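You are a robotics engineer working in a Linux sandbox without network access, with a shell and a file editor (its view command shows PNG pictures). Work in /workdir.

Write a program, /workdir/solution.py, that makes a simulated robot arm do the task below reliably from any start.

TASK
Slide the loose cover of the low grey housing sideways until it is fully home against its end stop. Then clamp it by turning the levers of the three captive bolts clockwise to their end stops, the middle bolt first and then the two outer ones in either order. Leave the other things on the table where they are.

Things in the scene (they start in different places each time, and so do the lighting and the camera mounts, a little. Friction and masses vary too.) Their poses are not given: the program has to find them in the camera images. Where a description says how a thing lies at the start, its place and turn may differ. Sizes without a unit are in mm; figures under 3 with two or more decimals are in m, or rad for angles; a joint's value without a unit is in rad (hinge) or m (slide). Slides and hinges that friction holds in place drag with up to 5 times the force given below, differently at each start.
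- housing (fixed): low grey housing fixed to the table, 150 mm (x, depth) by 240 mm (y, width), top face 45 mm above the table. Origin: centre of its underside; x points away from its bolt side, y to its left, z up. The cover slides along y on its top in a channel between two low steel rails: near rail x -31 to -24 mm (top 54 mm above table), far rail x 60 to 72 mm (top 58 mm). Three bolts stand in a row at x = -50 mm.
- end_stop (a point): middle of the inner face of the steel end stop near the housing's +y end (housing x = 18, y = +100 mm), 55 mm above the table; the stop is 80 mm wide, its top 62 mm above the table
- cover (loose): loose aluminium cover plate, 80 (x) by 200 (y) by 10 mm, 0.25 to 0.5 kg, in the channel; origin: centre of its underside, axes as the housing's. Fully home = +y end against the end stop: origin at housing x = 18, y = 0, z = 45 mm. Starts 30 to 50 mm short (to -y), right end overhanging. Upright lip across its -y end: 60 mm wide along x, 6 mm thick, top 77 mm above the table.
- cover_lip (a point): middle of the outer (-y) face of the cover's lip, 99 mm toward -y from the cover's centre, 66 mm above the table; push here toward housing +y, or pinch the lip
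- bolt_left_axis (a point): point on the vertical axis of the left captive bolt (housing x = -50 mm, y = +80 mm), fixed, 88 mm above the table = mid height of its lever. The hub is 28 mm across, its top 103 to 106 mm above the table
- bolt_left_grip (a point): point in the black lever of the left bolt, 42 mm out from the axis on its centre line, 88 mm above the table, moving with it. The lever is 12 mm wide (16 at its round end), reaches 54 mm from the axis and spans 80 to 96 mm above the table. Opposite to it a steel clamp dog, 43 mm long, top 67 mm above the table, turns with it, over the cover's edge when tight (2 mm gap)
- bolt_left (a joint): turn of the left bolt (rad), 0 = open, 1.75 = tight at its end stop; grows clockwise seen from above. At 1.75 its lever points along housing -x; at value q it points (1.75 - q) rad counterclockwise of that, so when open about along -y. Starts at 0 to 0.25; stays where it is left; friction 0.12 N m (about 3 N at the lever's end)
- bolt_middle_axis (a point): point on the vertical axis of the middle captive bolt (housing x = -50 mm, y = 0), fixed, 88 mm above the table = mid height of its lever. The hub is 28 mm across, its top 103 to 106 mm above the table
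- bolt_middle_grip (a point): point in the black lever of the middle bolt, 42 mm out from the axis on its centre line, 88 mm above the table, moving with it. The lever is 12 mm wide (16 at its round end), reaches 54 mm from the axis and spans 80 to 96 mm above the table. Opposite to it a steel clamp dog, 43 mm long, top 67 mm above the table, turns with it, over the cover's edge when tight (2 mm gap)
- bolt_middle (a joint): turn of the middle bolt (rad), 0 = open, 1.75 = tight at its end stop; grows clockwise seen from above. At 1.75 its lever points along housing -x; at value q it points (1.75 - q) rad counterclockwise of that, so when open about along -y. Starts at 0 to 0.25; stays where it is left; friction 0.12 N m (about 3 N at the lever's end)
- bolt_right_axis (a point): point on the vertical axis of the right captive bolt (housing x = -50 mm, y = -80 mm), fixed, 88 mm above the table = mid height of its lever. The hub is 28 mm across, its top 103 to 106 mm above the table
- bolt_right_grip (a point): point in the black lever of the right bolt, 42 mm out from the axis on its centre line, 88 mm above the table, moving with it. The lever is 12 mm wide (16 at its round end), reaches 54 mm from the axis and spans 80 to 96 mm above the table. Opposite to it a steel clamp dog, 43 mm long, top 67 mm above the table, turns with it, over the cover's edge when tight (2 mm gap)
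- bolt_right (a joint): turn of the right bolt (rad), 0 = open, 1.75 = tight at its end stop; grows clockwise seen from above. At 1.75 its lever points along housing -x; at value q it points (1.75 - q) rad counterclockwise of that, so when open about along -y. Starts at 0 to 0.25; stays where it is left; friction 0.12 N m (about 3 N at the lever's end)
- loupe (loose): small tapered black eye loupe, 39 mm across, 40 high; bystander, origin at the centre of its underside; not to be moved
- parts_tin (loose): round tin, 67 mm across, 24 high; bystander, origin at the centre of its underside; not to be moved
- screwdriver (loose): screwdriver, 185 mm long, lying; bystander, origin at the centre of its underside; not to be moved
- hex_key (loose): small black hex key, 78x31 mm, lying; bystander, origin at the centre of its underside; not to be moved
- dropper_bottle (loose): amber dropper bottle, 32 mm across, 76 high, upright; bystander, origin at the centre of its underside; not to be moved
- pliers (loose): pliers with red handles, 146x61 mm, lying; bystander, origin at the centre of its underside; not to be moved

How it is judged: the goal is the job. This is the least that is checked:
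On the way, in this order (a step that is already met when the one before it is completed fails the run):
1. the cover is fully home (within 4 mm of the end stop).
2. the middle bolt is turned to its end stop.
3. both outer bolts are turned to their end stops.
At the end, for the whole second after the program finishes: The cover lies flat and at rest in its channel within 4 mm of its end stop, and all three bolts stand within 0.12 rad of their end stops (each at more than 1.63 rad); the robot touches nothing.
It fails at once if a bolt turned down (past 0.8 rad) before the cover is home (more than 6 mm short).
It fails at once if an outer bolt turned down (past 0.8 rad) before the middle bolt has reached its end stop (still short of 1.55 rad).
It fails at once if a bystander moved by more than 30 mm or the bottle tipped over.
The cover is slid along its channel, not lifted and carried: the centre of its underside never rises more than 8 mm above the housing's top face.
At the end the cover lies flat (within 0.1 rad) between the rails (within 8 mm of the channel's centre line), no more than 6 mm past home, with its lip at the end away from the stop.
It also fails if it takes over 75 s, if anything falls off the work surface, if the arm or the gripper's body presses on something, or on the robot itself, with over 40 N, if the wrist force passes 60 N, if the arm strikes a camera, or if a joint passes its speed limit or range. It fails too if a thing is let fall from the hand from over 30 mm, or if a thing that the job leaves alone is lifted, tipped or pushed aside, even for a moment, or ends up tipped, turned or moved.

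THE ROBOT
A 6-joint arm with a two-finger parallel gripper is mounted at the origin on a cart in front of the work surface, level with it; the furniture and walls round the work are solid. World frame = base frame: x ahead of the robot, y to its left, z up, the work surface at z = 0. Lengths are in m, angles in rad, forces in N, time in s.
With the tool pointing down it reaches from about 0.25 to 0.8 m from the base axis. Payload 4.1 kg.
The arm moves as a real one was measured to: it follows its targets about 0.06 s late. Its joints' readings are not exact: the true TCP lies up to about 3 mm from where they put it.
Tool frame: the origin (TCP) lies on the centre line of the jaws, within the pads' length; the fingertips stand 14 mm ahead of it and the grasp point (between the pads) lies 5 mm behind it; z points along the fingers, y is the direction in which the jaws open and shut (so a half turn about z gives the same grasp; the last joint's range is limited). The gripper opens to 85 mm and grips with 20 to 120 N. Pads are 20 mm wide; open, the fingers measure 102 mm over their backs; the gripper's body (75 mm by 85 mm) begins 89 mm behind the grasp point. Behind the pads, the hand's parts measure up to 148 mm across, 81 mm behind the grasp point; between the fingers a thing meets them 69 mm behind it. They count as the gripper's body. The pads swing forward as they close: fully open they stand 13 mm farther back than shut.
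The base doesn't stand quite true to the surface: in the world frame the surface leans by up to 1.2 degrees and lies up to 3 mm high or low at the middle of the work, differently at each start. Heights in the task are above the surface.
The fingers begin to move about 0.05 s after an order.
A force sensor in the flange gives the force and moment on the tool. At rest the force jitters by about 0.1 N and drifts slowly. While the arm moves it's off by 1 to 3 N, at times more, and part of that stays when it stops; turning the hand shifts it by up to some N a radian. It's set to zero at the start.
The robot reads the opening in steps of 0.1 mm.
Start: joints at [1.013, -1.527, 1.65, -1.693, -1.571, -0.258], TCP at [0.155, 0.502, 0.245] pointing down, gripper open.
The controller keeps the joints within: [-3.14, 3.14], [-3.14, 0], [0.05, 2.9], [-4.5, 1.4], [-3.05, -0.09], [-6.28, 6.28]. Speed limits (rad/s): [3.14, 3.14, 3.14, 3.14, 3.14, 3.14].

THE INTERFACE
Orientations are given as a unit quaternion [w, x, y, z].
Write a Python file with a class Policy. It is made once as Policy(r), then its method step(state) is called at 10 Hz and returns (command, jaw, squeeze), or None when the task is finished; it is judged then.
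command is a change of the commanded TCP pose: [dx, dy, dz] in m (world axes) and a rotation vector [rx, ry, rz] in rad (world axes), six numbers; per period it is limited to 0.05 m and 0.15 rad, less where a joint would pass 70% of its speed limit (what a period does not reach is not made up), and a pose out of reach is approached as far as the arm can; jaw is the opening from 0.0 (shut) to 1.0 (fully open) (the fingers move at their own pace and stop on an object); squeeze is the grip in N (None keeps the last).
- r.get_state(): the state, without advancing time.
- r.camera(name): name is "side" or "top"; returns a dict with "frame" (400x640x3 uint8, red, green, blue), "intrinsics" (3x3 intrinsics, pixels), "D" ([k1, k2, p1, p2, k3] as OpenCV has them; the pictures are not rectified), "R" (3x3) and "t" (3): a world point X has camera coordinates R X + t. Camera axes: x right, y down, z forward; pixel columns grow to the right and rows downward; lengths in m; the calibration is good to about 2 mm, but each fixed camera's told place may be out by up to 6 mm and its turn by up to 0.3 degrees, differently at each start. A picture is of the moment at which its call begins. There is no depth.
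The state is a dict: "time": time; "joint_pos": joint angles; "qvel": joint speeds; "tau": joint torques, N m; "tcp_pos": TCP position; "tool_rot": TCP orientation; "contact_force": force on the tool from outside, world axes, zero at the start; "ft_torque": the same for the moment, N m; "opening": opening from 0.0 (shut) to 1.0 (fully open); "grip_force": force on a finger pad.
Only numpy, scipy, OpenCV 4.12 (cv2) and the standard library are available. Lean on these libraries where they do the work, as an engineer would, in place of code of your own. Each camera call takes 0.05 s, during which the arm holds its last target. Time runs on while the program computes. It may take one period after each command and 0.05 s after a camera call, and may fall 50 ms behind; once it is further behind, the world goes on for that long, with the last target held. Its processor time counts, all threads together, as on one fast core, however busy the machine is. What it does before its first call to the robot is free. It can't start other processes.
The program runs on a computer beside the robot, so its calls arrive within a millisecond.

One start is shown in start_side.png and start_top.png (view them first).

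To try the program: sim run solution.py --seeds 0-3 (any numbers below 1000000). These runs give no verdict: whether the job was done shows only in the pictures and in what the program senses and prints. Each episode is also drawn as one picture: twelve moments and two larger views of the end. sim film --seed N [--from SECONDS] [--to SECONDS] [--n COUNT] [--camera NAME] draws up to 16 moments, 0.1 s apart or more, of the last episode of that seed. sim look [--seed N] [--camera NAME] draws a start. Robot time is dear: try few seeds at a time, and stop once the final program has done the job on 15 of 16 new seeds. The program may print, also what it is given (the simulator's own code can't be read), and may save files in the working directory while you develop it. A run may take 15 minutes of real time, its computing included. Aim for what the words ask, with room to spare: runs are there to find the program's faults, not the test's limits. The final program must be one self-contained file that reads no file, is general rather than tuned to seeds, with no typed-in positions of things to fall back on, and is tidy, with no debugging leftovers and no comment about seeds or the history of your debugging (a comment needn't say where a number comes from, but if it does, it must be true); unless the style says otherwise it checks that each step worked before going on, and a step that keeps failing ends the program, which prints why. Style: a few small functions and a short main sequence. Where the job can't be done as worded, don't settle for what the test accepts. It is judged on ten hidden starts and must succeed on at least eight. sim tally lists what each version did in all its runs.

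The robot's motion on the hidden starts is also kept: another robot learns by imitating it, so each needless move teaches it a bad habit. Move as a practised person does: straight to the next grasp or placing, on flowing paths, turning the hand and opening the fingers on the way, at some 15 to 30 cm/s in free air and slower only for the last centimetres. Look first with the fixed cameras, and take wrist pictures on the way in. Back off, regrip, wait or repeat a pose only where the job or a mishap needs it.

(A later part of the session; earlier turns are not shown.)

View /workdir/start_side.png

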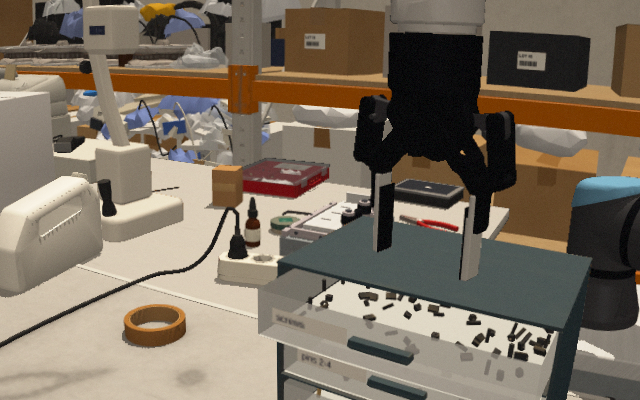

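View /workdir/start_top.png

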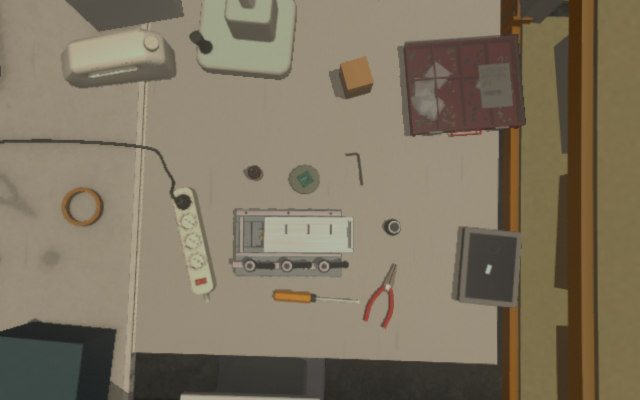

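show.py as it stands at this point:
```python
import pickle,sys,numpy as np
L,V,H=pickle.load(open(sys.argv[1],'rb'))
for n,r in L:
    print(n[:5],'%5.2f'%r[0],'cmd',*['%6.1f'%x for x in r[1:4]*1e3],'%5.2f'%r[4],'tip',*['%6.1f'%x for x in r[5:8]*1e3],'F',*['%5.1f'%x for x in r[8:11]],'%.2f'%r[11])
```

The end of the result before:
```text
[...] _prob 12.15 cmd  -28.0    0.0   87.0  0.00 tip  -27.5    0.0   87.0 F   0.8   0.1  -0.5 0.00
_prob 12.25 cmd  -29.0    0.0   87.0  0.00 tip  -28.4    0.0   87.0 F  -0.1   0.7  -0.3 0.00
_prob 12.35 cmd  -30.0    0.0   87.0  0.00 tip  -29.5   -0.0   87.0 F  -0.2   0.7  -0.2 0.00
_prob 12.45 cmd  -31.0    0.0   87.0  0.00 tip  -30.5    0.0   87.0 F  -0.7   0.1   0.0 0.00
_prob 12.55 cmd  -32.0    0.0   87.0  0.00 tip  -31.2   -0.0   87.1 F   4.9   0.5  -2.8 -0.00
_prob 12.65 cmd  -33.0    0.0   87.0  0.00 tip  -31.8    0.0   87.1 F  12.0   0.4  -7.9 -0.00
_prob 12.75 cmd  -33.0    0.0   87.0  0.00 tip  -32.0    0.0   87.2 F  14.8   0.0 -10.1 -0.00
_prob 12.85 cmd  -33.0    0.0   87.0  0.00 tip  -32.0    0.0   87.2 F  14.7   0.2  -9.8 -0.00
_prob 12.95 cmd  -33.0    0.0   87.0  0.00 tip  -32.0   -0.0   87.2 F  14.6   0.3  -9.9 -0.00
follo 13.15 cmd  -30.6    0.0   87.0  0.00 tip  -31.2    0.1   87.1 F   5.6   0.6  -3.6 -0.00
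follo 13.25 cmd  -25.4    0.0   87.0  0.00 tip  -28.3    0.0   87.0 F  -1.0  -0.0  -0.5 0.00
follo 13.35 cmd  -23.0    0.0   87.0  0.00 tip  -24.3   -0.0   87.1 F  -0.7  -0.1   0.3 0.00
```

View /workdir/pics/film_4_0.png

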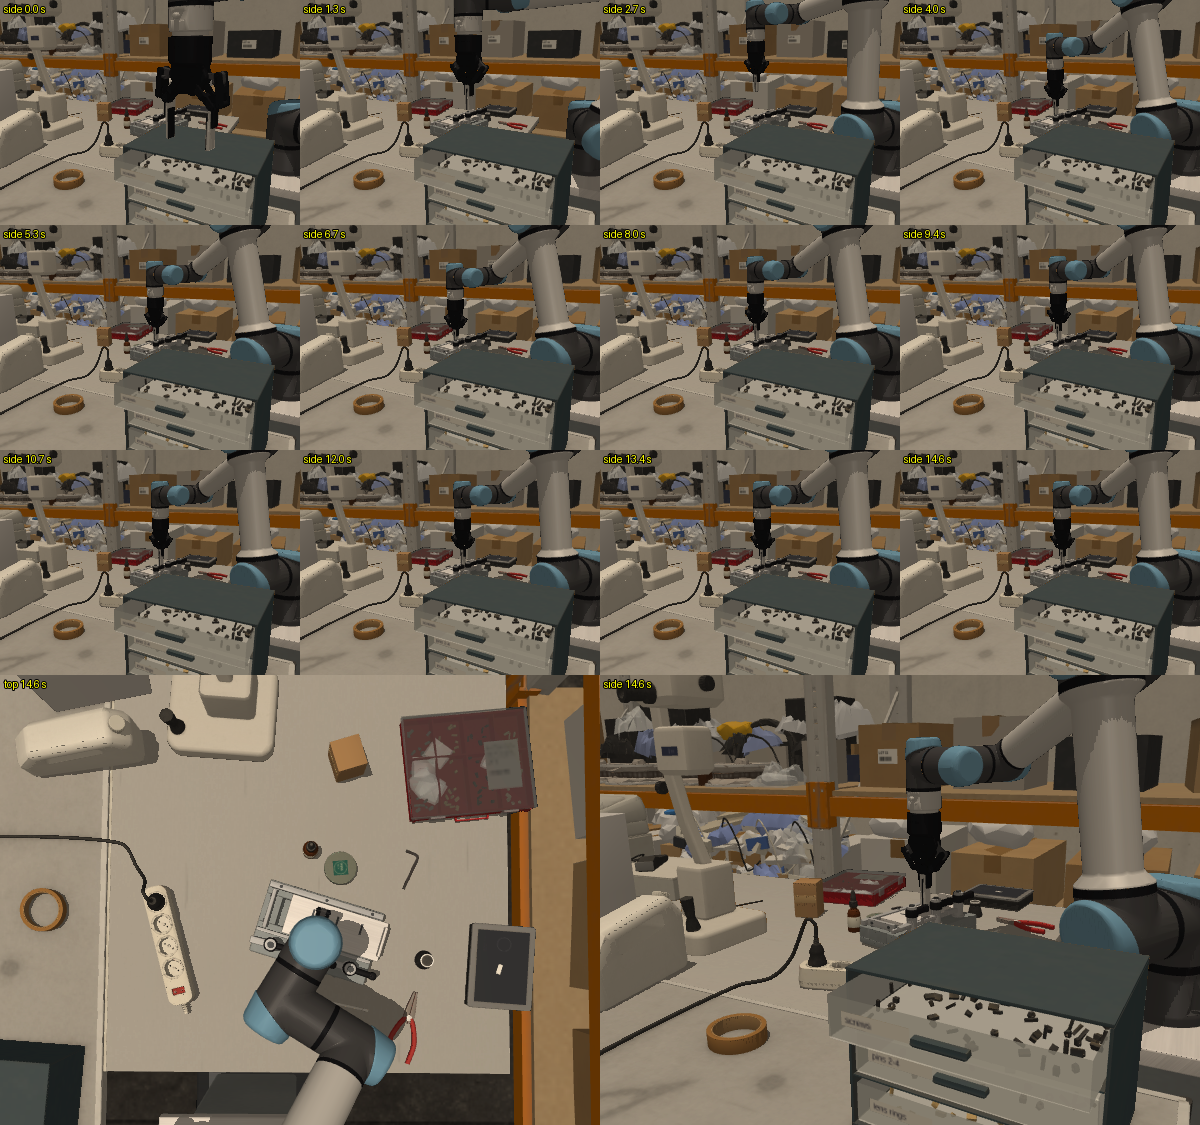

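```bash
cd /workdir; cat solution.py log.txt > dev.py; sim run dev.py --seeds 0-1 | tee o.txt; python3 show.py $(grep -o '/workdir/logs.*' o.txt|head -1) | tail -n +28
```

```text
seed 0: ran (17.8 s)
  peaks (forces smoothed over 0.04 s; joint_speed as a share of its limit): {'wrist_N': 28.32, 'joint_speed': 0.5}
  printed:
    cover: stop felt -1.4 mm from where expected, seen -1.0 mm short
    middle bolt: stop felt at 1.82 rad
    right bolt: stop felt at 1.82 rad
    left bolt: stop felt at 1.81 rad
    /workdir/logs/213712039.pkl
seed 1: ran (17.6 s)
  peaks (forces smoothed over 0.04 s; joint_speed as a share of its limit): {'wrist_N': 24.53, 'joint_speed': 0.45}
  printed:
    cover: stop felt -7.8 mm from where expected, seen -0.5 mm short
    middle bolt: stop felt at 1.81 rad
    right bolt: stop felt at 1.82 rad
    left bolt: stop felt at 1.83 rad
    /workdir/logs/213712335.pkl
seed 0 drawn, picture: /workdir/pics/film_6_0.png
seed 1 drawn, picture: /workdir/pics/film_6_1.png
2 run
follo  2.85 cmd  -56.2  -67.3  225.8 -0.00 tip  -66.4  -54.7  227.5 F   0.4  -0.9   0.8 0.00
follo  2.95 cmd  -37.6  -89.7  221.4 -0.00 tip  -47.7  -77.3  224.0 F   0.2   0.8   1.2 0.00
follo  3.05 cmd  -19.2 -111.8  214.5 -0.00 tip  -29.1  -99.6  218.6 F   0.3  -1.0   1.2 0.00
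follo  3.15 cmd   -1.7 -132.9  203.7 -0.00 tip  -11.1 -121.2  210.0 F  -0.0   0.8  -0.5 0.00
follo  3.25 cmd   12.9 -150.4  185.4 -0.00 tip    5.2 -140.9  195.8 F   0.2  -0.4   1.3 0.00
follo  3.35 cmd   18.0 -156.5  157.6 -0.00 tip   15.6 -153.6  173.0 F   0.3  -2.8   1.1 0.00
follo  3.45 cmd   18.0 -156.5  128.1 -0.00 tip   18.3 -156.9  144.2 F  -0.7  -0.4   1.9 0.00
follo  3.55 cmd   18.0 -156.5  101.8 -0.00 tip   18.1 -156.6  116.1 F   0.5  -0.9  -1.5 0.00
follo  3.65 cmd   18.0 -156.5   81.4 -0.00 tip   17.9 -156.5   92.4 F  -1.3  -0.0  -1.0 0.00
follo  3.75 cmd   18.0 -155.1   67.0  0.00 tip   17.8 -155.8   74.6 F  -0.6   0.1  -1.1 0.00
follo  3.85 cmd   18.0 -148.5   62.0  0.00 tip   17.7 -152.0   64.3 F  -0.1  -0.7  -0.1 0.00
follo  3.95 cmd   18.0 -142.6   62.0  0.00 tip   17.8 -145.8   61.7 F  -0.9   0.1  -0.7 0.00
follo  4.05 cmd   18.0 -136.8   62.0  0.00 tip   18.0 -140.1   61.9 F  -0.4  -0.4  -0.8 0.00
follo  4.15 cmd   18.0 -130.9   62.0  0.00 tip   18.0 -134.2   62.0 F  -0.3  -0.8  -0.5 0.00
follo  4.25 cmd   18.0 -125.1   62.0  0.00 tip   18.0 -128.4   62.0 F   0.5  -1.5   0.5 0.00
follo  4.35 cmd   18.0 -121.0   62.0  0.00 tip   18.0 -123.3   62.1 F  -0.5  -1.7  -1.0 0.00
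press  4.45 cmd   18.0 -119.8   62.0  0.00 tip   18.0 -120.5   62.1 F  -0.3  -0.6  -0.5 0.00
press  4.55 cmd   18.0 -118.6   62.0  0.00 tip   18.0 -119.3   62.1 F  -0.2  -0.7   0.5 0.00
press  4.65 cmd   18.0 -117.4   62.0  0.00 tip   18.0 -118.2   62.1 F  -0.4  -1.1   0.3 0.00
press  4.75 cmd   18.0 -116.2   62.0  0.00 tip   18.0 -117.0   62.1 F  -0.5  -1.8   1.0 0.00
press  4.85 cmd   18.0 -115.0   62.0  0.00 tip   18.1 -115.8   62.1 F  -0.2  -1.7   0.3 0.00
press  4.95 cmd   18.0 -113.8   62.0  0.00 tip   18.1 -114.6   62.1 F  -0.4  -0.8   0.3 0.00
press  5.05 cmd   18.0 -112.6   62.0  0.00 tip   18.1 -113.4   62.1 F  -0.7  -1.4   0.5 0.00
press  5.15 cmd   18.0 -111.4   62.0  0.00 tip   18.1 -112.2   62.1 F  -1.2  -1.8   0.2 -0.00
press  5.25 cmd   18.0 -110.2   62.0  0.00 tip   18.1 -111.0   62.1 F  -0.6  -2.5   0.9 -0.00
press  5.35 cmd   18.0 -109.0   62.0  0.00 tip   18.0 -110.4   62.2 F  -1.7  -8.8   0.1 -0.00
follo  5.50 cmd   18.0 -111.6   63.3  0.00 tip   17.8 -110.8   62.6 F  -0.9  -1.1  -1.7 0.00
follo  5.60 cmd   18.0 -114.2   71.0  0.00 tip   17.8 -112.8   66.5 F  -1.1   0.2  -0.5 0.00
follo  5.70 cmd   18.0 -115.0   84.2 -0.01 tip   17.8 -114.5   76.6 F  -0.2  -0.5  -0.7 0.00
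follo  5.80 cmd   13.9 -107.4   98.8 -0.02 tip   16.1 -111.7   90.6 F   0.4  -0.5  -0.4 0.00
follo  5.90 cmd    5.6  -92.0  104.2 -0.03 tip   10.5 -100.7  101.4 F   0.5  -2.7   1.6 0.00
follo  6.00 cmd   -3.1  -75.8  105.0 -0.04 tip    1.9  -84.8  104.8 F   1.3   1.3   0.7 0.00
follo  6.10 cmd  -11.8  -59.6  103.5 -0.05 tip   -6.9  -68.5  104.5 F   0.3   1.0   0.6 0.00
follo  6.20 cmd  -19.4  -45.5   96.7 -0.06 tip  -15.0  -53.3  100.7 F   0.4  -0.3   0.8 0.00
follo  6.30 cmd  -21.6  -44.2   84.0 -0.06 tip  -20.1  -44.9   91.3 F  -0.9  -0.5   0.7 0.00
follo  6.40 cmd  -28.0  -43.8   80.0 -0.06 tip  -24.7  -43.9   82.1 F   0.4  -0.2  -1.0 0.00
follo  6.50 cmd  -33.8  -43.5   80.0 -0.06 tip  -30.8  -43.6   79.8 F  -0.4  -0.4  -0.5 0.00
follo  6.60 cmd  -39.5  -44.4   80.0 -0.14 tip  -36.4  -43.9   80.0 F   0.8  -0.8  -0.3 0.00
follo  6.70 cmd  -45.3  -45.4   80.0 -0.28 tip  -41.5  -44.8   80.2 F  13.8  -0.9  -6.3 -0.00
follo  6.80 cmd  -51.1  -45.6   80.0 -0.41 tip  -47.2  -45.8   80.2 F  12.0  -5.0  -7.2 -0.00
follo  6.90 cmd  -56.9  -45.1   80.0 -0.54 tip  -53.0  -46.0   80.2 F  12.2  -8.1  -3.7 -0.00
follo  7.00 cmd  -62.5  -43.8   80.0 -0.67 tip  -58.9  -45.4   80.2 F  12.4 -10.2  -5.8 -0.00
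follo  7.10 cmd  -68.0  -41.8   80.0 -0.80 tip  -64.6  -44.1   80.2 F  11.6 -12.4  -4.0 -0.00
follo  7.20 cmd  -73.1  -39.1   80.0 -0.93 tip  -70.0  -41.9   80.2 F   9.9 -15.3  -3.6 -0.00
follo  7.30 cmd  -77.9  -35.7   80.0 -1.07 tip  -75.2  -39.1   80.2 F   8.6 -18.7  -2.6 -0.00
follo  7.40 cmd  -82.1  -31.8   80.0 -1.20 tip  -79.9  -35.6   80.2 F   5.6 -19.9   1.8 -0.00
follo  7.50 cmd  -85.9  -27.3   80.0 -1.33 tip  -84.1  -31.5   80.2 F   2.7 -21.1   3.7 -0.00
follo  7.60 cmd  -88.1  -23.9   80.0 -1.42 tip  -87.3  -27.5   80.2 F   1.3 -21.2   4.0 -0.00
press  7.70 cmd  -88.1  -22.7   80.0 -1.42 tip  -88.6  -24.9   80.2 F   1.6 -20.0   3.9 -0.00
press  7.80 cmd  -88.1  -21.5   80.0 -1.42 tip  -88.7  -23.6   80.1 F   1.2 -19.6   3.4 -0.00
press  7.90 cmd  -88.1  -20.3   80.0 -1.42 tip  -88.6  -22.3   80.0 F   2.5 -18.9   2.2 -0.00
press  8.00 cmd  -88.1  -19.1   80.0 -1.42 tip  -88.6  -21.0   80.0 F   2.4 -19.2   1.7 -0.00
press  8.10 cmd  -88.1  -17.9   80.0 -1.42 tip  -88.7  -19.8   79.9 F   3.2 -18.0   1.6 -0.00
press  8.20 cmd  -88.1  -16.7   80.0 -1.42 tip  -88.7  -18.6   79.9 F   3.0 -18.6   1.0 -0.00
press  8.30 cmd  -88.1  -15.5   80.0 -1.42 tip  -88.7  -17.4   79.9 F   2.8 -19.2   1.2 -0.00
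press  8.40 cmd  -88.1  -14.3   80.0 -1.42 tip  -88.7  -16.4   79.9 F   1.3 -22.8   1.6 -0.00
press  8.50 cmd  -88.1  -13.1   80.0 -1.42 tip  -88.8  -15.5   79.9 F   0.6 -25.7   1.6 -0.00
press  8.60 cmd  -88.1  -11.9   80.0 -1.42 tip  -88.9  -15.0   79.9 F   0.6 -33.1  -0.5 -0.00
follo  8.70 cmd  -88.1  -14.5   81.8 -1.42 tip  -89.0  -15.5   80.4 F   8.1 -27.9 -16.7 -0.00
follo  8.80 cmd  -88.1  -16.8   90.3 -1.42 tip  -88.8  -16.5   84.9 F   9.9 -11.9  -6.6 -0.00
follo  8.90 cmd  -88.1  -17.8  104.7 -1.32 tip  -88.3  -17.4   96.4 F  10.3  -7.9  -1.5 -0.00
follo  9.00 cmd  -86.1  -20.9  122.7 -1.18 tip  -87.2  -19.2  112.6 F   9.2  -6.9   0.6 0.00
follo  9.10 cmd  -77.8  -33.6  133.8 -1.05 tip  -82.0  -26.6  127.9 F   7.7  -4.4  -0.4 0.00
follo  9.20 cmd  -67.7  -49.0  138.4 -0.91 tip  -72.9  -40.4  136.2 F   8.5  -4.0  -0.7 0.00
follo  9.30 cmd  -57.3  -64.8  139.9 -0.78 tip  -62.8  -56.0  139.3 F   6.8  -2.8  -1.1 0.00
follo  9.40 cmd  -46.8  -80.7  139.7 -0.64 tip  -52.5  -71.9  140.0 F   4.3  -2.4   1.6 0.00
follo  9.50 cmd  -36.5  -96.5  137.6 -0.51 tip  -42.0  -87.8  138.9 F   3.8  -0.6   0.2 0.00
follo  9.60 cmd  -26.6 -111.5  131.7 -0.37 tip  -31.8 -103.3  135.1 F   6.4  -1.1   2.5 0.00
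follo  9.70 cmd  -19.5 -122.2  118.2 -0.24 tip  -23.1 -116.5  125.9 F   3.1   0.4   0.0 0.00
follo  9.80 cmd  -19.1 -123.4   99.8 -0.11 tip  -19.1 -123.1  110.0 F   1.9   0.1   1.1 0.00
follo  9.90 cmd  -21.3 -123.3   85.8 -0.03 tip  -20.1 -123.5   93.3 F  -1.0   0.6  -0.6 0.00
follo 10.00 cmd  -26.8 -123.2   80.0 -0.03 tip  -24.0 -123.2   82.9 F  -0.2   0.7  -1.3 0.00
follo 10.10 cmd  -32.7 -123.0   80.0 -0.03 tip  -29.7 -123.0   79.7 F   0.8   0.6   0.3 0.00
follo 10.20 cmd  -38.5 -124.1   80.0 -0.12 tip  -35.3 -123.5   79.9 F  -0.3   0.6  -1.2 0.00
follo 10.30 cmd  -44.3 -125.3   80.0 -0.25 tip  -40.3 -124.6   80.2 F  14.1  -2.2  -7.2 -0.00
follo 10.40 cmd  -50.2 -125.6   80.0 -0.39 tip  -46.1 -125.7   80.2 F  13.7  -4.3  -7.4 -0.00
follo 10.50 cmd  -56.1 -125.2   80.0 -0.52 tip  -52.1 -126.1   80.2 F  14.9  -8.8  -6.8 -0.00
follo 10.60 cmd  -61.9 -124.0   80.0 -0.66 tip  -58.1 -125.6   80.2 F  15.3 -11.9  -7.4 -0.00
follo 10.70 cmd  -67.5 -122.0   80.0 -0.79 tip  -63.9 -124.4   80.3 F  14.9 -14.5  -5.3 -0.00
follo 10.80 cmd  -72.8 -119.3   80.0 -0.92 tip  -69.5 -122.3   80.3 F  11.2 -18.9  -5.9 -0.00
follo 10.90 cmd  -77.6 -115.9   80.0 -1.06 tip  -74.8 -119.4   80.3 F  11.5 -19.4  -5.2 -0.00
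follo 11.00 cmd  -82.0 -111.9   80.0 -1.19 tip  -79.7 -115.9   80.3 F   8.2 -21.2  -3.9 -0.00
follo 11.10 cmd  -85.8 -107.4   80.0 -1.33 tip  -84.0 -111.8   80.3 F   5.4 -24.3  -1.3 -0.00
follo 11.20 cmd  -88.1 -103.9   80.0 -1.42 tip  -87.3 -107.7   80.3 F   1.2 -22.2   0.6 -0.00
press 11.30 cmd  -88.1 -102.7   80.0 -1.42 tip  -88.7 -105.2   80.3 F  -0.6 -23.6   4.1 -0.00
press 11.40 cmd  -88.1 -101.5   80.0 -1.42 tip  -88.9 -104.0   80.2 F  -1.8 -23.8   4.2 -0.00
press 11.50 cmd  -88.1 -100.3   80.0 -1.42 tip  -88.9 -102.8   80.2 F  -1.1 -22.6   2.3 -0.00
press 11.60 cmd  -88.1  -99.1   80.0 -1.42 tip  -88.9 -101.5   80.1 F  -0.6 -22.1   2.6 -0.00
press 11.70 cmd  -88.1  -97.9   80.0 -1.42 tip  -88.9 -100.3   80.1 F  -0.7 -22.5   2.0 -0.00
press 11.80 cmd  -88.1  -96.7   80.0 -1.42 tip  -88.9  -99.0   80.0 F   0.4 -21.2   1.9 -0.00
press 11.90 cmd  -88.1  -95.5   80.0 -1.42 tip  -88.9  -97.7   80.0 F   0.9 -21.3   1.3 -0.00
press 12.00 cmd  -88.1  -94.3   80.0 -1.42 tip  -88.9  -96.7   80.0 F   0.1 -23.8   0.7 -0.00
press 12.10 cmd  -88.1  -93.1   80.0 -1.42 tip  -89.0  -95.8   80.0 F  -0.9 -26.9   0.1 -0.00
press 12.20 cmd  -88.1  -91.9   80.0 -1.42 tip  -89.1  -95.1   80.1 F  -0.4 -33.2  -1.9 -0.00
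follo 12.30 cmd  -88.1  -94.5   81.9 -1.42 tip  -89.2  -95.6   80.5 F   5.9 -28.3 -18.4 -0.00
follo 12.40 cmd  -88.1  -96.9   90.7 -1.42 tip  -88.9  -96.6   85.1 F   7.9 -13.3  -8.3 -0.00
follo 12.50 cmd  -88.1  -97.8  105.6 -1.32 tip  -88.3  -97.4   97.0 F   9.3  -5.1  -1.4 -0.00
follo 12.60 cmd  -85.6  -93.2  123.6 -1.19 tip  -87.0  -95.8  113.5 F   9.5  -4.1   0.2 0.00
follo 12.70 cmd  -77.8  -78.4  133.4 -1.06 tip  -81.8  -86.9  128.2 F   8.7  -7.1   0.2 0.00
follo 12.80 cmd  -68.9  -61.6  137.8 -0.93 tip  -73.5  -71.1  135.6 F   7.0  -3.4   0.0 0.00
follo 12.90 cmd  -59.7  -44.3  139.6 -0.80 tip  -64.6  -54.0  138.8 F   6.7  -3.0  -1.2 0.00
follo 13.00 cmd  -50.5  -27.0  140.0 -0.67 tip  -55.5  -36.6  139.9 F   7.2  -3.1   0.4 0.00
follo 13.10 cmd  -41.4   -9.6  139.3 -0.54 tip  -46.3  -19.3  139.8 F   5.3   0.3  -1.2 0.00
follo 13.20 cmd  -32.3    7.6  136.9 -0.41 tip  -37.1   -2.0  138.3 F   3.7  -1.1   0.8 0.00
follo 13.30 cmd  -23.5   24.2  131.5 -0.28 tip  -28.1   14.9  134.6 F   4.3  -0.2  -1.1 0.00
follo 13.40 cmd  -16.5   37.3  119.2 -0.15 tip  -20.0   30.0  126.3 F   1.8   0.3   0.1 0.00
follo 13.50 cmd  -15.8   39.2  100.4 -0.03 tip  -15.9   38.2  111.0 F   0.1   1.3   0.2 0.00
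follo 13.60 cmd  -18.0   39.1   86.0  0.05 tip  -16.8   39.3   93.8 F  -0.6   0.4  -1.4 0.00
follo 13.70 cmd  -23.5   38.8   80.0  0.05 tip  -20.7   39.0   83.0 F  -0.4  -0.2  -0.7 0.00
follo 13.80 cmd  -29.3   38.5   80.0  0.05 tip  -26.3   38.7   79.7 F  -0.7  -0.8   0.4 0.00
follo 13.90 cmd  -34.7   37.1   80.0 -0.03 tip  -31.8   37.9   79.9 F  -1.3  -0.7   0.2 0.00
follo 14.00 cmd  -40.2   35.5   80.0 -0.16 tip  -36.8   36.4   80.2 F   9.1   1.0  -4.4 -0.00
follo 14.10 cmd  -45.9   34.6   80.0 -0.29 tip  -42.2   34.8   80.2 F   9.6  -2.1  -3.7 -0.00
follo 14.20 cmd  -51.6   34.4   80.0 -0.42 tip  -47.9   34.0   80.2 F  10.5  -5.1  -5.8 -0.00
follo 14.30 cmd  -57.4   35.0   80.0 -0.55 tip  -53.7   33.9   80.2 F  10.9  -7.7  -4.7 -0.00
follo 14.40 cmd  -63.0   36.3   80.0 -0.68 tip  -59.4   34.5   80.2 F  12.0 -12.7  -4.4 -0.00
follo 14.50 cmd  -68.3   38.3   80.0 -0.81 tip  -65.0   36.0   80.2 F   9.5 -12.5  -1.8 -0.00
follo 14.60 cmd  -73.4   41.1   80.0 -0.94 tip  -70.4   38.1   80.2 F   7.9 -16.0  -0.9 -0.00
follo 14.70 cmd  -78.0   44.4   80.0 -1.07 tip  -75.5   40.9   80.1 F   5.6 -18.9   0.7 -0.00
follo 14.80 cmd  -82.2   48.3   80.0 -1.20 tip  -80.0   44.6   80.1 F   5.2 -19.0   2.8 -0.00
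follo 14.90 cmd  -85.9   52.8   80.0 -1.33 tip  -84.1   48.9   80.1 F   3.6 -19.8   2.0 -0.00
follo 15.00 cmd  -88.1   56.1   80.0 -1.42 tip  -87.1   53.0   80.1 F   3.6 -19.0   3.0 -0.00
press 15.10 cmd  -88.1   57.3   80.0 -1.42 tip  -88.4   55.5   80.1 F   3.6 -17.2   3.8 -0.00
press 15.20 cmd  -88.1   58.5   80.0 -1.42 tip  -88.5   56.8   80.0 F   3.8 -18.2   2.8 -0.00
press 15.30 cmd  -88.1   59.7   80.0 -1.42 tip  -88.5   58.0   79.9 F   4.2 -17.7   1.7 -0.00
press 15.40 cmd  -88.1   60.9   80.0 -1.42 tip  -88.5   59.2   79.9 F   4.1 -17.5   1.1 -0.00
press 15.50 cmd  -88.1   62.1   80.0 -1.42 tip  -88.5   60.5   79.8 F   4.3 -17.4   0.8 -0.00
press 15.60 cmd  -88.1   63.3   80.0 -1.42 tip  -88.6   61.7   79.8 F   5.0 -17.5   0.6 -0.00
press 15.70 cmd  -88.1   64.5   80.0 -1.42 tip  -88.6   62.9   79.8 F   4.2 -17.3   1.0 -0.00
press 15.80 cmd  -88.1   65.7   80.0 -1.42 tip  -88.6   63.8   79.8 F   2.6 -20.1   1.2 -0.00
press 15.90 cmd  -88.1   66.9   80.0 -1.42 tip  -88.7   64.6   79.8 F   1.0 -25.3   2.0 -0.00
follo 16.00 cmd  -88.1   64.8   81.9 -1.42 tip  -88.9   64.2   80.3 F   8.7 -20.6 -13.6 -0.00
follo 16.10 cmd  -88.1   62.8   89.9 -1.42 tip  -88.6   63.3   84.9 F  10.3  -8.3  -2.5 -0.00
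follo 16.20 cmd  -88.1   61.5  103.6 -1.42 tip  -88.2   62.2   95.8 F  10.1  -7.8  -1.7 0.00
follo 16.30 cmd  -88.1   61.0  117.8 -1.42 tip  -88.0   61.3  109.9 F  10.6  -8.1  -1.2 0.00
follo 16.40 cmd  -88.1   60.9  126.6 -1.42 tip  -87.9   60.9  121.8 F   9.1  -8.2  -0.2 0.00
follo 16.50 cmd  -88.1   60.9  130.0 -1.42 tip  -87.9   60.9  128.3 F  10.4  -6.4  -0.5 0.00
```

View /workdir/pics/film_6_0.png

```bash
cd /workdir; python3 show.py logs/213712335.pkl | tail -n +34; sim film --seed 0 --from 6.3 --to 9.3 --n 12 --camera side
```

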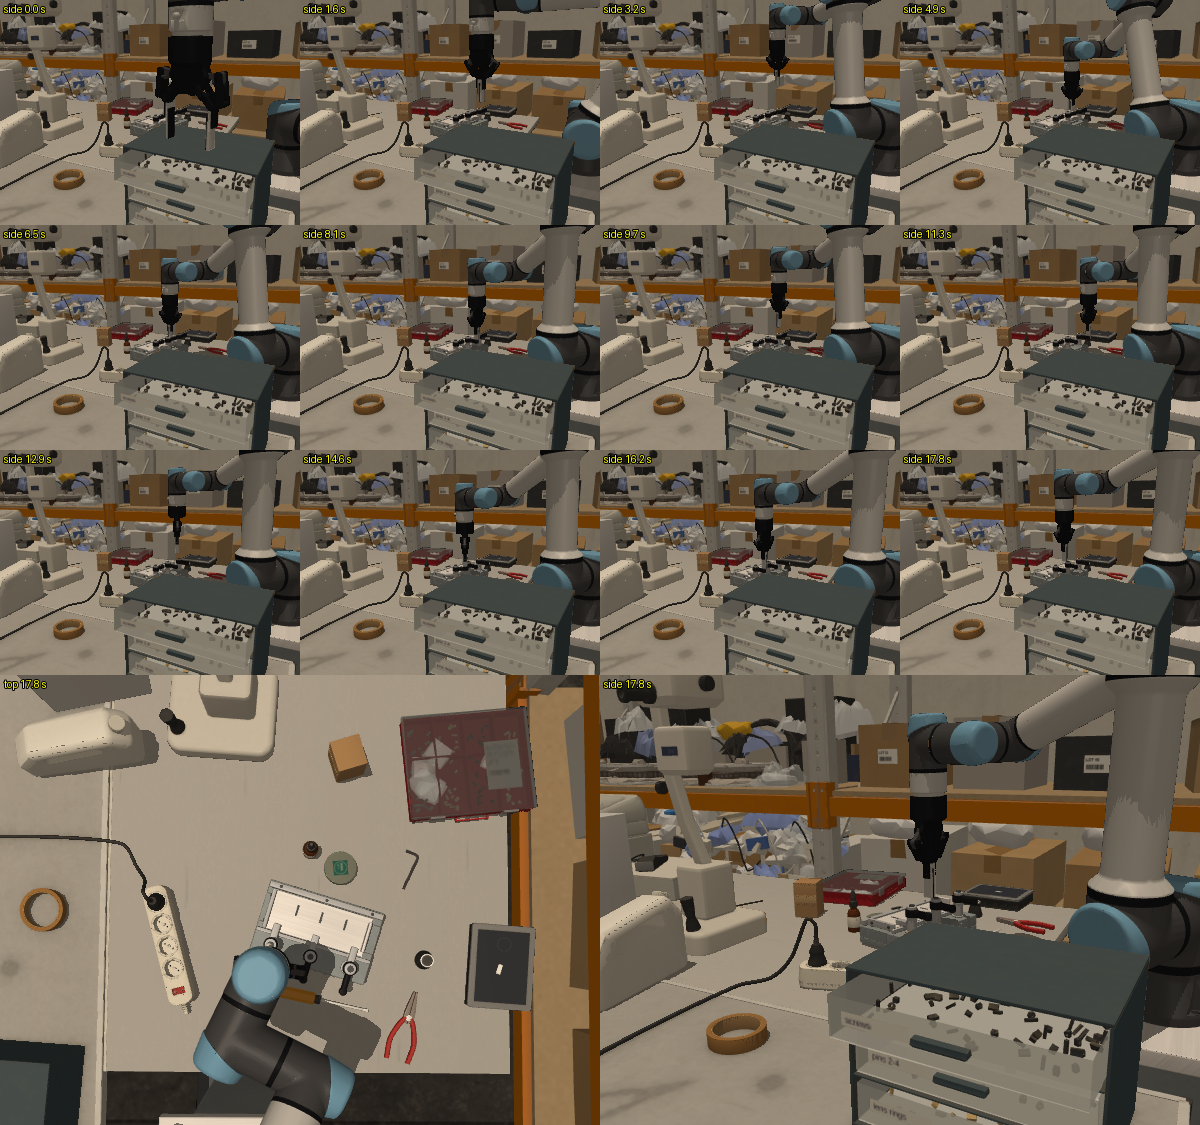

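```text
follo  3.45 cmd   18.0 -166.0  101.2 -0.02 tip   18.0 -166.1  115.2 F   3.2   2.9   1.2 0.00
follo  3.55 cmd   18.0 -166.0   81.1 -0.01 tip   17.9 -165.9   91.9 F   3.2   3.2  -1.2 0.00
follo  3.65 cmd   18.0 -164.5   66.9  0.00 tip   17.9 -165.2   74.4 F   2.9   2.5  -1.6 0.00
follo  3.75 cmd   18.0 -158.0   62.0  0.00 tip   17.7 -161.4   64.2 F   4.7   2.2  -1.0 0.00
follo  3.85 cmd   18.0 -152.5   62.0  0.00 tip   17.9 -155.6   61.8 F   3.7   1.8  -0.1 -0.00
follo  3.95 cmd   18.0 -146.9   62.0  0.00 tip   17.9 -150.0   61.9 F   2.4   1.4  -1.8 0.00
follo  4.05 cmd   18.0 -141.4   62.0  0.00 tip   18.0 -144.5   62.0 F   3.2   2.4  -0.8 0.00
follo  4.15 cmd   18.0 -135.9   62.0  0.00 tip   18.0 -139.0   62.0 F   3.4   1.2  -0.4 0.00
follo  4.25 cmd   18.0 -130.3   62.0  0.00 tip   18.0 -133.5   62.0 F   2.8   0.9  -1.0 0.00
follo  4.35 cmd   18.0 -124.8   62.0  0.00 tip   18.0 -127.9   62.0 F   2.8   1.9  -0.3 0.00
follo  4.45 cmd   18.0 -121.0   62.0  0.00 tip   18.0 -123.1   62.0 F   2.7   1.1  -0.6 0.00
press  4.55 cmd   18.0 -119.8   62.0  0.00 tip   18.0 -120.5   62.1 F   3.6   1.5  -0.3 0.00
press  4.65 cmd   18.0 -118.6   62.0  0.00 tip   18.0 -119.3   62.1 F   3.1   0.6   0.3 0.00
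press  4.75 cmd   18.0 -117.4   62.0  0.00 tip   18.0 -118.2   62.0 F   3.5   1.8   0.3 0.00
press  4.85 cmd   18.0 -116.2   62.0  0.00 tip   18.0 -117.1   62.1 F   3.0  -2.3  -1.0 -0.00
press  4.95 cmd   18.0 -115.0   62.0  0.00 tip   17.7 -116.8   62.2 F   1.6  -9.4  -1.1 -0.00
follo  5.10 cmd   18.0 -117.7   63.4  0.00 tip   17.7 -117.1   62.8 F   2.9   0.7  -2.2 0.00
follo  5.20 cmd   18.0 -120.3   71.3  0.00 tip   17.8 -118.8   66.7 F   3.2   3.0  -0.5 0.00
follo  5.30 cmd   18.0 -121.0   84.9  0.02 tip   17.8 -120.5   77.0 F   2.4   1.9  -0.2 0.00
follo  5.40 cmd   14.6 -111.9   99.3  0.04 tip   16.4 -117.0   91.2 F   2.8   1.0  -0.9 0.00
follo  5.50 cmd    8.2  -95.1  104.3  0.07 tip   11.9 -104.7  101.7 F   3.2   1.1   0.6 0.00
follo  5.60 cmd    1.6  -77.6  105.0  0.09 tip    5.4  -87.4  104.8 F   3.4   4.2  -0.7 0.00
follo  5.70 cmd   -5.0  -60.2  103.6  0.12 tip   -1.2  -69.8  104.5 F   2.8   2.3  -0.8 0.00
follo  5.80 cmd  -10.8  -44.7   97.1  0.15 tip   -7.4  -53.3  100.9 F   4.2   2.8  -0.3 0.00
follo  5.90 cmd  -12.8  -43.3   84.1  0.16 tip  -11.4  -44.1   91.7 F   2.9   5.1   0.4 0.00
follo  6.00 cmd  -19.3  -44.4   80.0  0.16 tip  -15.9  -43.5   82.2 F   2.3   2.8   0.1 0.00
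follo  6.10 cmd  -24.9  -45.3   80.0  0.16 tip  -22.0  -44.6   79.8 F   3.9   4.0  -0.2 0.00
follo  6.20 cmd  -30.2  -47.3   80.0  0.08 tip  -27.0  -46.0   80.0 F  10.7   5.3  -2.6 -0.00
follo  6.30 cmd  -35.4  -49.5   80.0 -0.05 tip  -31.9  -48.1   80.1 F  11.3   2.5  -4.1 -0.00
follo  6.40 cmd  -40.9  -51.0   80.0 -0.17 tip  -37.2  -50.0   80.1 F  10.5   4.6  -1.2 -0.00
follo  6.50 cmd  -46.5  -51.8   80.0 -0.30 tip  -42.7  -51.1   80.2 F  10.0   2.4  -1.8 -0.00
follo  6.60 cmd  -52.2  -51.9   80.0 -0.43 tip  -48.3  -51.5   80.2 F   9.7   3.8  -1.5 -0.00
follo  6.70 cmd  -57.8  -51.3   80.0 -0.56 tip  -53.8  -51.3   80.2 F   6.7   0.7   0.6 -0.00
follo  6.80 cmd  -63.3  -49.9   80.0 -0.69 tip  -59.4  -50.5   80.3 F   8.6   2.2  -2.1 -0.00
follo  6.90 cmd  -68.6  -47.9   80.0 -0.82 tip  -64.8  -49.0   80.4 F   8.1  -0.5  -1.0 -0.00
follo  7.00 cmd  -73.6  -45.1   80.0 -0.95 tip  -70.0  -46.8   80.5 F   6.6  -1.9   0.1 -0.00
follo  7.10 cmd  -78.2  -41.8   80.0 -1.07 tip  -74.8  -43.9   80.5 F   4.9  -1.9   0.9 -0.00
follo  7.20 cmd  -82.3  -37.9   80.0 -1.20 tip  -79.3  -40.5   80.5 F   3.3  -3.1  -0.1 -0.00
follo  7.30 cmd  -85.9  -33.5   80.0 -1.33 tip  -83.2  -36.5   80.6 F   2.1  -5.8  -0.6 -0.00
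follo  7.40 cmd  -88.1  -30.2   80.0 -1.42 tip  -86.2  -32.6   80.6 F   1.1  -5.3   0.6 -0.00
press  7.50 cmd  -88.1  -29.0   80.0 -1.42 tip  -87.4  -30.3   80.6 F  -0.5  -4.4   2.0 -0.00
press  7.60 cmd  -88.1  -27.8   80.0 -1.42 tip  -87.6  -29.2   80.6 F  -2.2  -5.3   2.2 -0.00
press  7.70 cmd  -88.1  -26.6   80.0 -1.42 tip  -87.8  -28.1   80.6 F  -3.9  -6.6   3.0 -0.00
press  7.80 cmd  -88.1  -25.4   80.0 -1.42 tip  -88.0  -27.0   80.5 F  -6.0  -6.8   4.6 -0.00
press  7.90 cmd  -88.1  -24.2   80.0 -1.42 tip  -88.1  -25.9   80.5 F  -7.5  -7.3   4.2 -0.00
press  8.00 cmd  -88.1  -23.0   80.0 -1.42 tip  -88.2  -24.7   80.5 F  -8.7  -7.5   5.2 -0.00
press  8.10 cmd  -88.1  -21.8   80.0 -1.42 tip  -88.3  -23.5   80.4 F  -9.7  -7.5   4.5 -0.00
press  8.20 cmd  -88.1  -20.6   80.0 -1.42 tip  -88.4  -22.4   80.4 F  -9.4  -7.6   3.6 -0.00
press  8.30 cmd  -88.1  -19.4   80.0 -1.42 tip  -88.4  -21.6   80.4 F  -8.4 -15.1  -0.6 -0.00
follo  8.40 cmd  -88.1  -22.0   81.8 -1.42 tip  -88.4  -22.1   81.0 F  -3.8 -11.3 -10.1 -0.00
follo  8.50 cmd  -88.1  -24.4   90.3 -1.42 tip  -88.4  -23.2   85.3 F  -4.6   0.7  -0.8 -0.00
follo  8.60 cmd  -88.1  -25.4  104.7 -1.32 tip  -88.2  -24.8   96.5 F  -5.1   2.7  -1.7 0.00
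follo  8.70 cmd  -86.1  -28.4  122.6 -1.18 tip  -87.2  -26.7  112.5 F  -4.0  -0.1  -1.8 0.00
follo  8.80 cmd  -77.8  -40.8  133.8 -1.05 tip  -82.1  -34.1  127.9 F  -3.4  -0.5  -0.0 0.00
follo  8.90 cmd  -67.7  -56.1  138.4 -0.91 tip  -73.0  -47.7  136.3 F  -4.0  -0.7  -1.6 0.00
follo  9.00 cmd  -57.3  -71.8  139.9 -0.78 tip  -62.9  -63.2  139.4 F  -2.2  -0.6  -0.7 0.00
follo  9.10 cmd  -46.8  -87.5  139.7 -0.64 tip  -52.5  -78.9  140.0 F  -1.6  -0.7  -0.2 0.00
follo  9.20 cmd  -36.4 -103.2  137.5 -0.51 tip  -42.1  -94.6  138.9 F   1.4   0.7   1.6 0.00
follo  9.30 cmd  -26.5 -118.1  131.6 -0.37 tip  -31.8 -110.0  135.1 F   2.3   1.5   0.4 0.00
follo  9.40 cmd  -19.5 -128.6  118.2 -0.24 tip  -23.2 -123.1  125.9 F   1.2   2.0  -0.7 0.00
follo  9.50 cmd  -19.1 -129.7   99.8 -0.11 tip  -19.2 -129.4  109.9 F   2.3   1.2  -0.2 0.00
follo  9.60 cmd  -21.3 -129.7   85.8 -0.03 tip  -20.1 -129.7   93.2 F   2.9   3.2   0.7 0.00
follo  9.70 cmd  -26.8 -129.5   80.0 -0.03 tip  -24.0 -129.4   82.8 F   3.9   2.3   0.4 0.00
follo  9.80 cmd  -32.7 -129.3   80.0 -0.03 tip  -29.6 -129.3   79.6 F   2.5   1.8   1.0 0.00
follo  9.90 cmd  -38.5 -130.4   80.0 -0.12 tip  -34.8 -129.7   80.0 F  11.6   0.9  -4.5 -0.00
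follo 10.00 cmd  -44.3 -131.6   80.0 -0.25 tip  -40.4 -130.9   80.1 F  12.5   0.1  -4.5 -0.00
follo 10.10 cmd  -50.2 -132.0   80.0 -0.39 tip  -46.2 -131.7   80.1 F  11.8  -0.6  -3.4 -0.00
follo 10.20 cmd  -56.1 -131.5   80.0 -0.52 tip  -52.1 -131.7   80.2 F  10.4   0.1  -1.4 -0.00
follo 10.30 cmd  -61.9 -130.3   80.0 -0.66 tip  -57.9 -130.9   80.2 F  11.4  -2.1  -2.2 -0.00
follo 10.40 cmd  -67.5 -128.4   80.0 -0.79 tip  -63.5 -129.4   80.3 F  10.0  -0.8  -2.3 -0.00
follo 10.50 cmd  -72.8 -125.7   80.0 -0.92 tip  -68.9 -127.1   80.3 F  10.4  -1.1  -2.2 -0.00
follo 10.60 cmd  -77.6 -122.3   80.0 -1.06 tip  -74.0 -124.3   80.4 F   9.5  -3.2  -1.7 -0.00
follo 10.70 cmd  -82.0 -118.3   80.0 -1.19 tip  -78.7 -120.8   80.5 F   5.7  -4.3   0.1 -0.00
follo 10.80 cmd  -85.8 -113.7   80.0 -1.33 tip  -82.8 -116.7   80.6 F   3.8  -3.5  -0.9 -0.00
follo 10.90 cmd  -88.1 -110.2   80.0 -1.42 tip  -86.0 -112.7   80.6 F   2.8  -5.1   0.7 -0.00
press 11.00 cmd  -88.1 -109.0   80.0 -1.42 tip  -87.4 -110.4   80.7 F   1.1  -6.1   0.5 -0.00
press 11.10 cmd  -88.1 -107.8   80.0 -1.42 tip  -87.6 -109.3   80.6 F  -0.8  -6.3   1.2 -0.00
press 11.20 cmd  -88.1 -106.6   80.0 -1.42 tip  -87.8 -108.2   80.6 F  -2.7  -7.2   2.0 -0.00
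press 11.30 cmd  -88.1 -105.4   80.0 -1.42 tip  -87.9 -107.1   80.6 F  -4.9  -7.8   1.9 -0.00
press 11.40 cmd  -88.1 -104.2   80.0 -1.42 tip  -88.1 -106.0   80.6 F  -5.8  -8.4   2.6 -0.00
press 11.50 cmd  -88.1 -103.0   80.0 -1.42 tip  -88.2 -104.9   80.6 F  -7.6  -8.8   3.1 -0.00
press 11.60 cmd  -88.1 -101.8   80.0 -1.42 tip  -88.3 -103.7   80.6 F  -9.1  -8.3   3.4 -0.00
press 11.70 cmd  -88.1 -100.6   80.0 -1.42 tip  -88.4 -102.6   80.5 F -10.2  -9.9   2.6 -0.00
press 11.80 cmd  -88.1  -99.4   80.0 -1.42 tip  -88.5 -101.8   80.6 F  -9.5 -15.2  -0.4 -0.00
press 11.90 cmd  -88.1  -98.2   80.0 -1.42 tip  -88.6 -101.3   80.7 F  -7.9 -22.3  -4.3 -0.00
follo 12.00 cmd  -88.1 -100.8   81.9 -1.42 tip  -88.7 -101.6   81.1 F  -4.2 -19.7 -15.2 -0.00
follo 12.10 cmd  -88.1 -103.2   90.6 -1.42 tip  -88.6 -102.7   85.4 F  -3.4  -3.6  -6.1 -0.00
follo 12.20 cmd  -88.1 -104.2  105.4 -1.32 tip  -88.3 -103.6   96.9 F  -4.6   1.4   0.4 0.00
follo 12.30 cmd  -85.7  -99.7  123.4 -1.19 tip  -87.1 -102.2  113.3 F  -2.9  -0.8   0.5 0.00
follo 12.40 cmd  -78.0  -85.0  133.4 -1.07 tip  -82.1  -93.5  128.0 F  -3.1  -2.0   1.9 0.00
follo 12.50 cmd  -69.1  -68.2  137.8 -0.94 tip  -73.8  -77.8  135.6 F  -3.8   0.0   2.7 0.00
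follo 12.60 cmd  -60.1  -51.0  139.6 -0.81 tip  -64.9  -60.6  138.7 F  -1.8   0.5   1.1 0.00
follo 12.70 cmd  -51.0  -33.7  140.0 -0.68 tip  -55.8  -43.3  139.9 F  -1.8  -0.4   3.0 0.00
follo 12.80 cmd  -41.9  -16.4  139.3 -0.55 tip  -46.8  -26.0  139.7 F   0.2  -0.6   0.3 0.00
follo 12.90 cmd  -32.8    0.8  136.9 -0.43 tip  -37.7   -8.7  138.3 F   3.8   0.0   0.3 0.00
follo 13.00 cmd  -24.1   17.4  131.4 -0.30 tip  -28.7    8.2  134.5 F   0.6  -1.1   2.0 0.00
follo 13.10 cmd  -17.3   30.3  119.1 -0.17 tip  -20.8   23.1  126.1 F   1.5   3.0   1.0 0.00
follo 13.20 cmd  -16.6   32.2  100.3 -0.04 tip  -16.6   31.2  110.9 F   3.0   2.9   2.3 0.00
follo 13.30 cmd  -18.8   32.1   86.0  0.03 tip  -17.6   32.3   93.8 F   4.4   3.7   0.4 0.00
follo 13.40 cmd  -24.3   32.0   80.0  0.03 tip  -21.5   32.2   83.0 F   3.4   1.9  -0.3 0.00
follo 13.50 cmd  -30.0   31.8   80.0  0.03 tip  -27.1   32.0   79.7 F   3.2   3.2   0.2 0.00
follo 13.60 cmd  -35.4   30.5   80.0 -0.05 tip  -31.9   31.3   80.1 F  13.5   1.4  -6.2 -0.00
follo 13.70 cmd  -40.9   29.0   80.0 -0.18 tip  -37.2   29.9   80.1 F  12.7   1.0  -7.5 -0.00
follo 13.80 cmd  -46.5   28.2   80.0 -0.30 tip  -42.7   28.8   80.1 F  12.8   0.3  -5.0 -0.00
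follo 13.90 cmd  -52.2   28.1   80.0 -0.43 tip  -48.2   28.4   80.2 F  12.7   2.4  -4.0 -0.00
follo 14.00 cmd  -57.8   28.7   80.0 -0.56 tip  -53.8   28.7   80.2 F  12.3   2.3  -3.4 -0.00
follo 14.10 cmd  -63.3   30.1   80.0 -0.69 tip  -59.3   29.6   80.3 F  12.0   2.3  -2.2 -0.00
follo 14.20 cmd  -68.6   32.2   80.0 -0.82 tip  -64.6   31.0   80.5 F  11.6  -0.9   0.2 -0.00
follo 14.30 cmd  -73.6   34.9   80.0 -0.95 tip  -69.8   33.2   80.6 F   9.8  -2.7  -1.1 -0.00
follo 14.40 cmd  -78.2   38.2   80.0 -1.07 tip  -74.6   36.0   80.7 F   8.4  -3.3   0.7 -0.00
follo 14.50 cmd  -82.3   42.1   80.0 -1.20 tip  -79.0   39.4   80.7 F   6.4  -3.1  -1.8 -0.00
follo 14.60 cmd  -85.9   46.5   80.0 -1.33 tip  -82.9   43.4   80.7 F   6.3  -5.5  -0.6 -0.00
follo 14.70 cmd  -88.1   49.8   80.0 -1.42 tip  -85.9   47.2   80.8 F   5.1  -6.7   0.4 -0.00
press 14.80 cmd  -88.1   51.0   80.0 -1.42 tip  -87.1   49.4   80.8 F   2.2  -6.7   1.2 -0.00
press 14.90 cmd  -88.1   52.2   80.0 -1.42 tip  -87.3   50.5   80.8 F  -0.2  -7.2   2.3 -0.00
press 15.00 cmd  -88.1   53.4   80.0 -1.42 tip  -87.5   51.6   80.7 F  -2.3  -9.0   3.7 -0.00
press 15.10 cmd  -88.1   54.6   80.0 -1.42 tip  -87.7   52.7   80.7 F  -5.0 -10.1   4.6 -0.00
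press 15.20 cmd  -88.1   55.8   80.0 -1.42 tip  -87.8   53.8   80.7 F  -6.5 -10.1   4.5 -0.00
press 15.30 cmd  -88.1   57.0   80.0 -1.42 tip  -88.0   55.0   80.6 F  -7.8  -9.6   3.7 -0.00
press 15.40 cmd  -88.1   58.2   80.0 -1.42 tip  -88.1   56.1   80.6 F  -9.0 -10.6   5.5 -0.00
press 15.50 cmd  -88.1   59.4   80.0 -1.42 tip  -88.2   57.3   80.5 F  -9.6 -10.9   5.0 -0.00
press 15.60 cmd  -88.1   60.6   80.0 -1.42 tip  -88.3   58.3   80.5 F -10.4 -15.2   3.1 -0.00
press 15.70 cmd  -88.1   61.8   80.0 -1.42 tip  -88.3   58.9   80.6 F  -9.6 -22.4  -0.8 -0.00
follo 15.80 cmd  -88.1   59.7   81.9 -1.42 tip  -88.4   58.6   81.1 F  -3.5 -19.7 -16.3 -0.00
follo 15.90 cmd  -88.1   57.6   89.9 -1.42 tip  -88.5   57.8   85.1 F  -4.3  -6.8  -8.6 -0.00
follo 16.00 cmd  -88.1   56.4  103.6 -1.42 tip  -88.3   57.0   95.7 F  -4.8  -0.9  -0.1 -0.00
follo 16.10 cmd  -88.1   55.9  117.8 -1.42 tip  -88.1   56.1  109.8 F  -6.2  -0.2  -0.8 0.00
follo 16.20 cmd  -88.1   55.8  126.6 -1.42 tip  -87.9   55.7  121.8 F  -6.0   1.2   0.3 0.00
follo 16.30 cmd  -88.1   55.8  130.0 -1.42 tip  -87.9   55.7  128.3 F  -4.8   1.5  -0.2 0.00
picture: /workdir/pics/part_0_0.png
```

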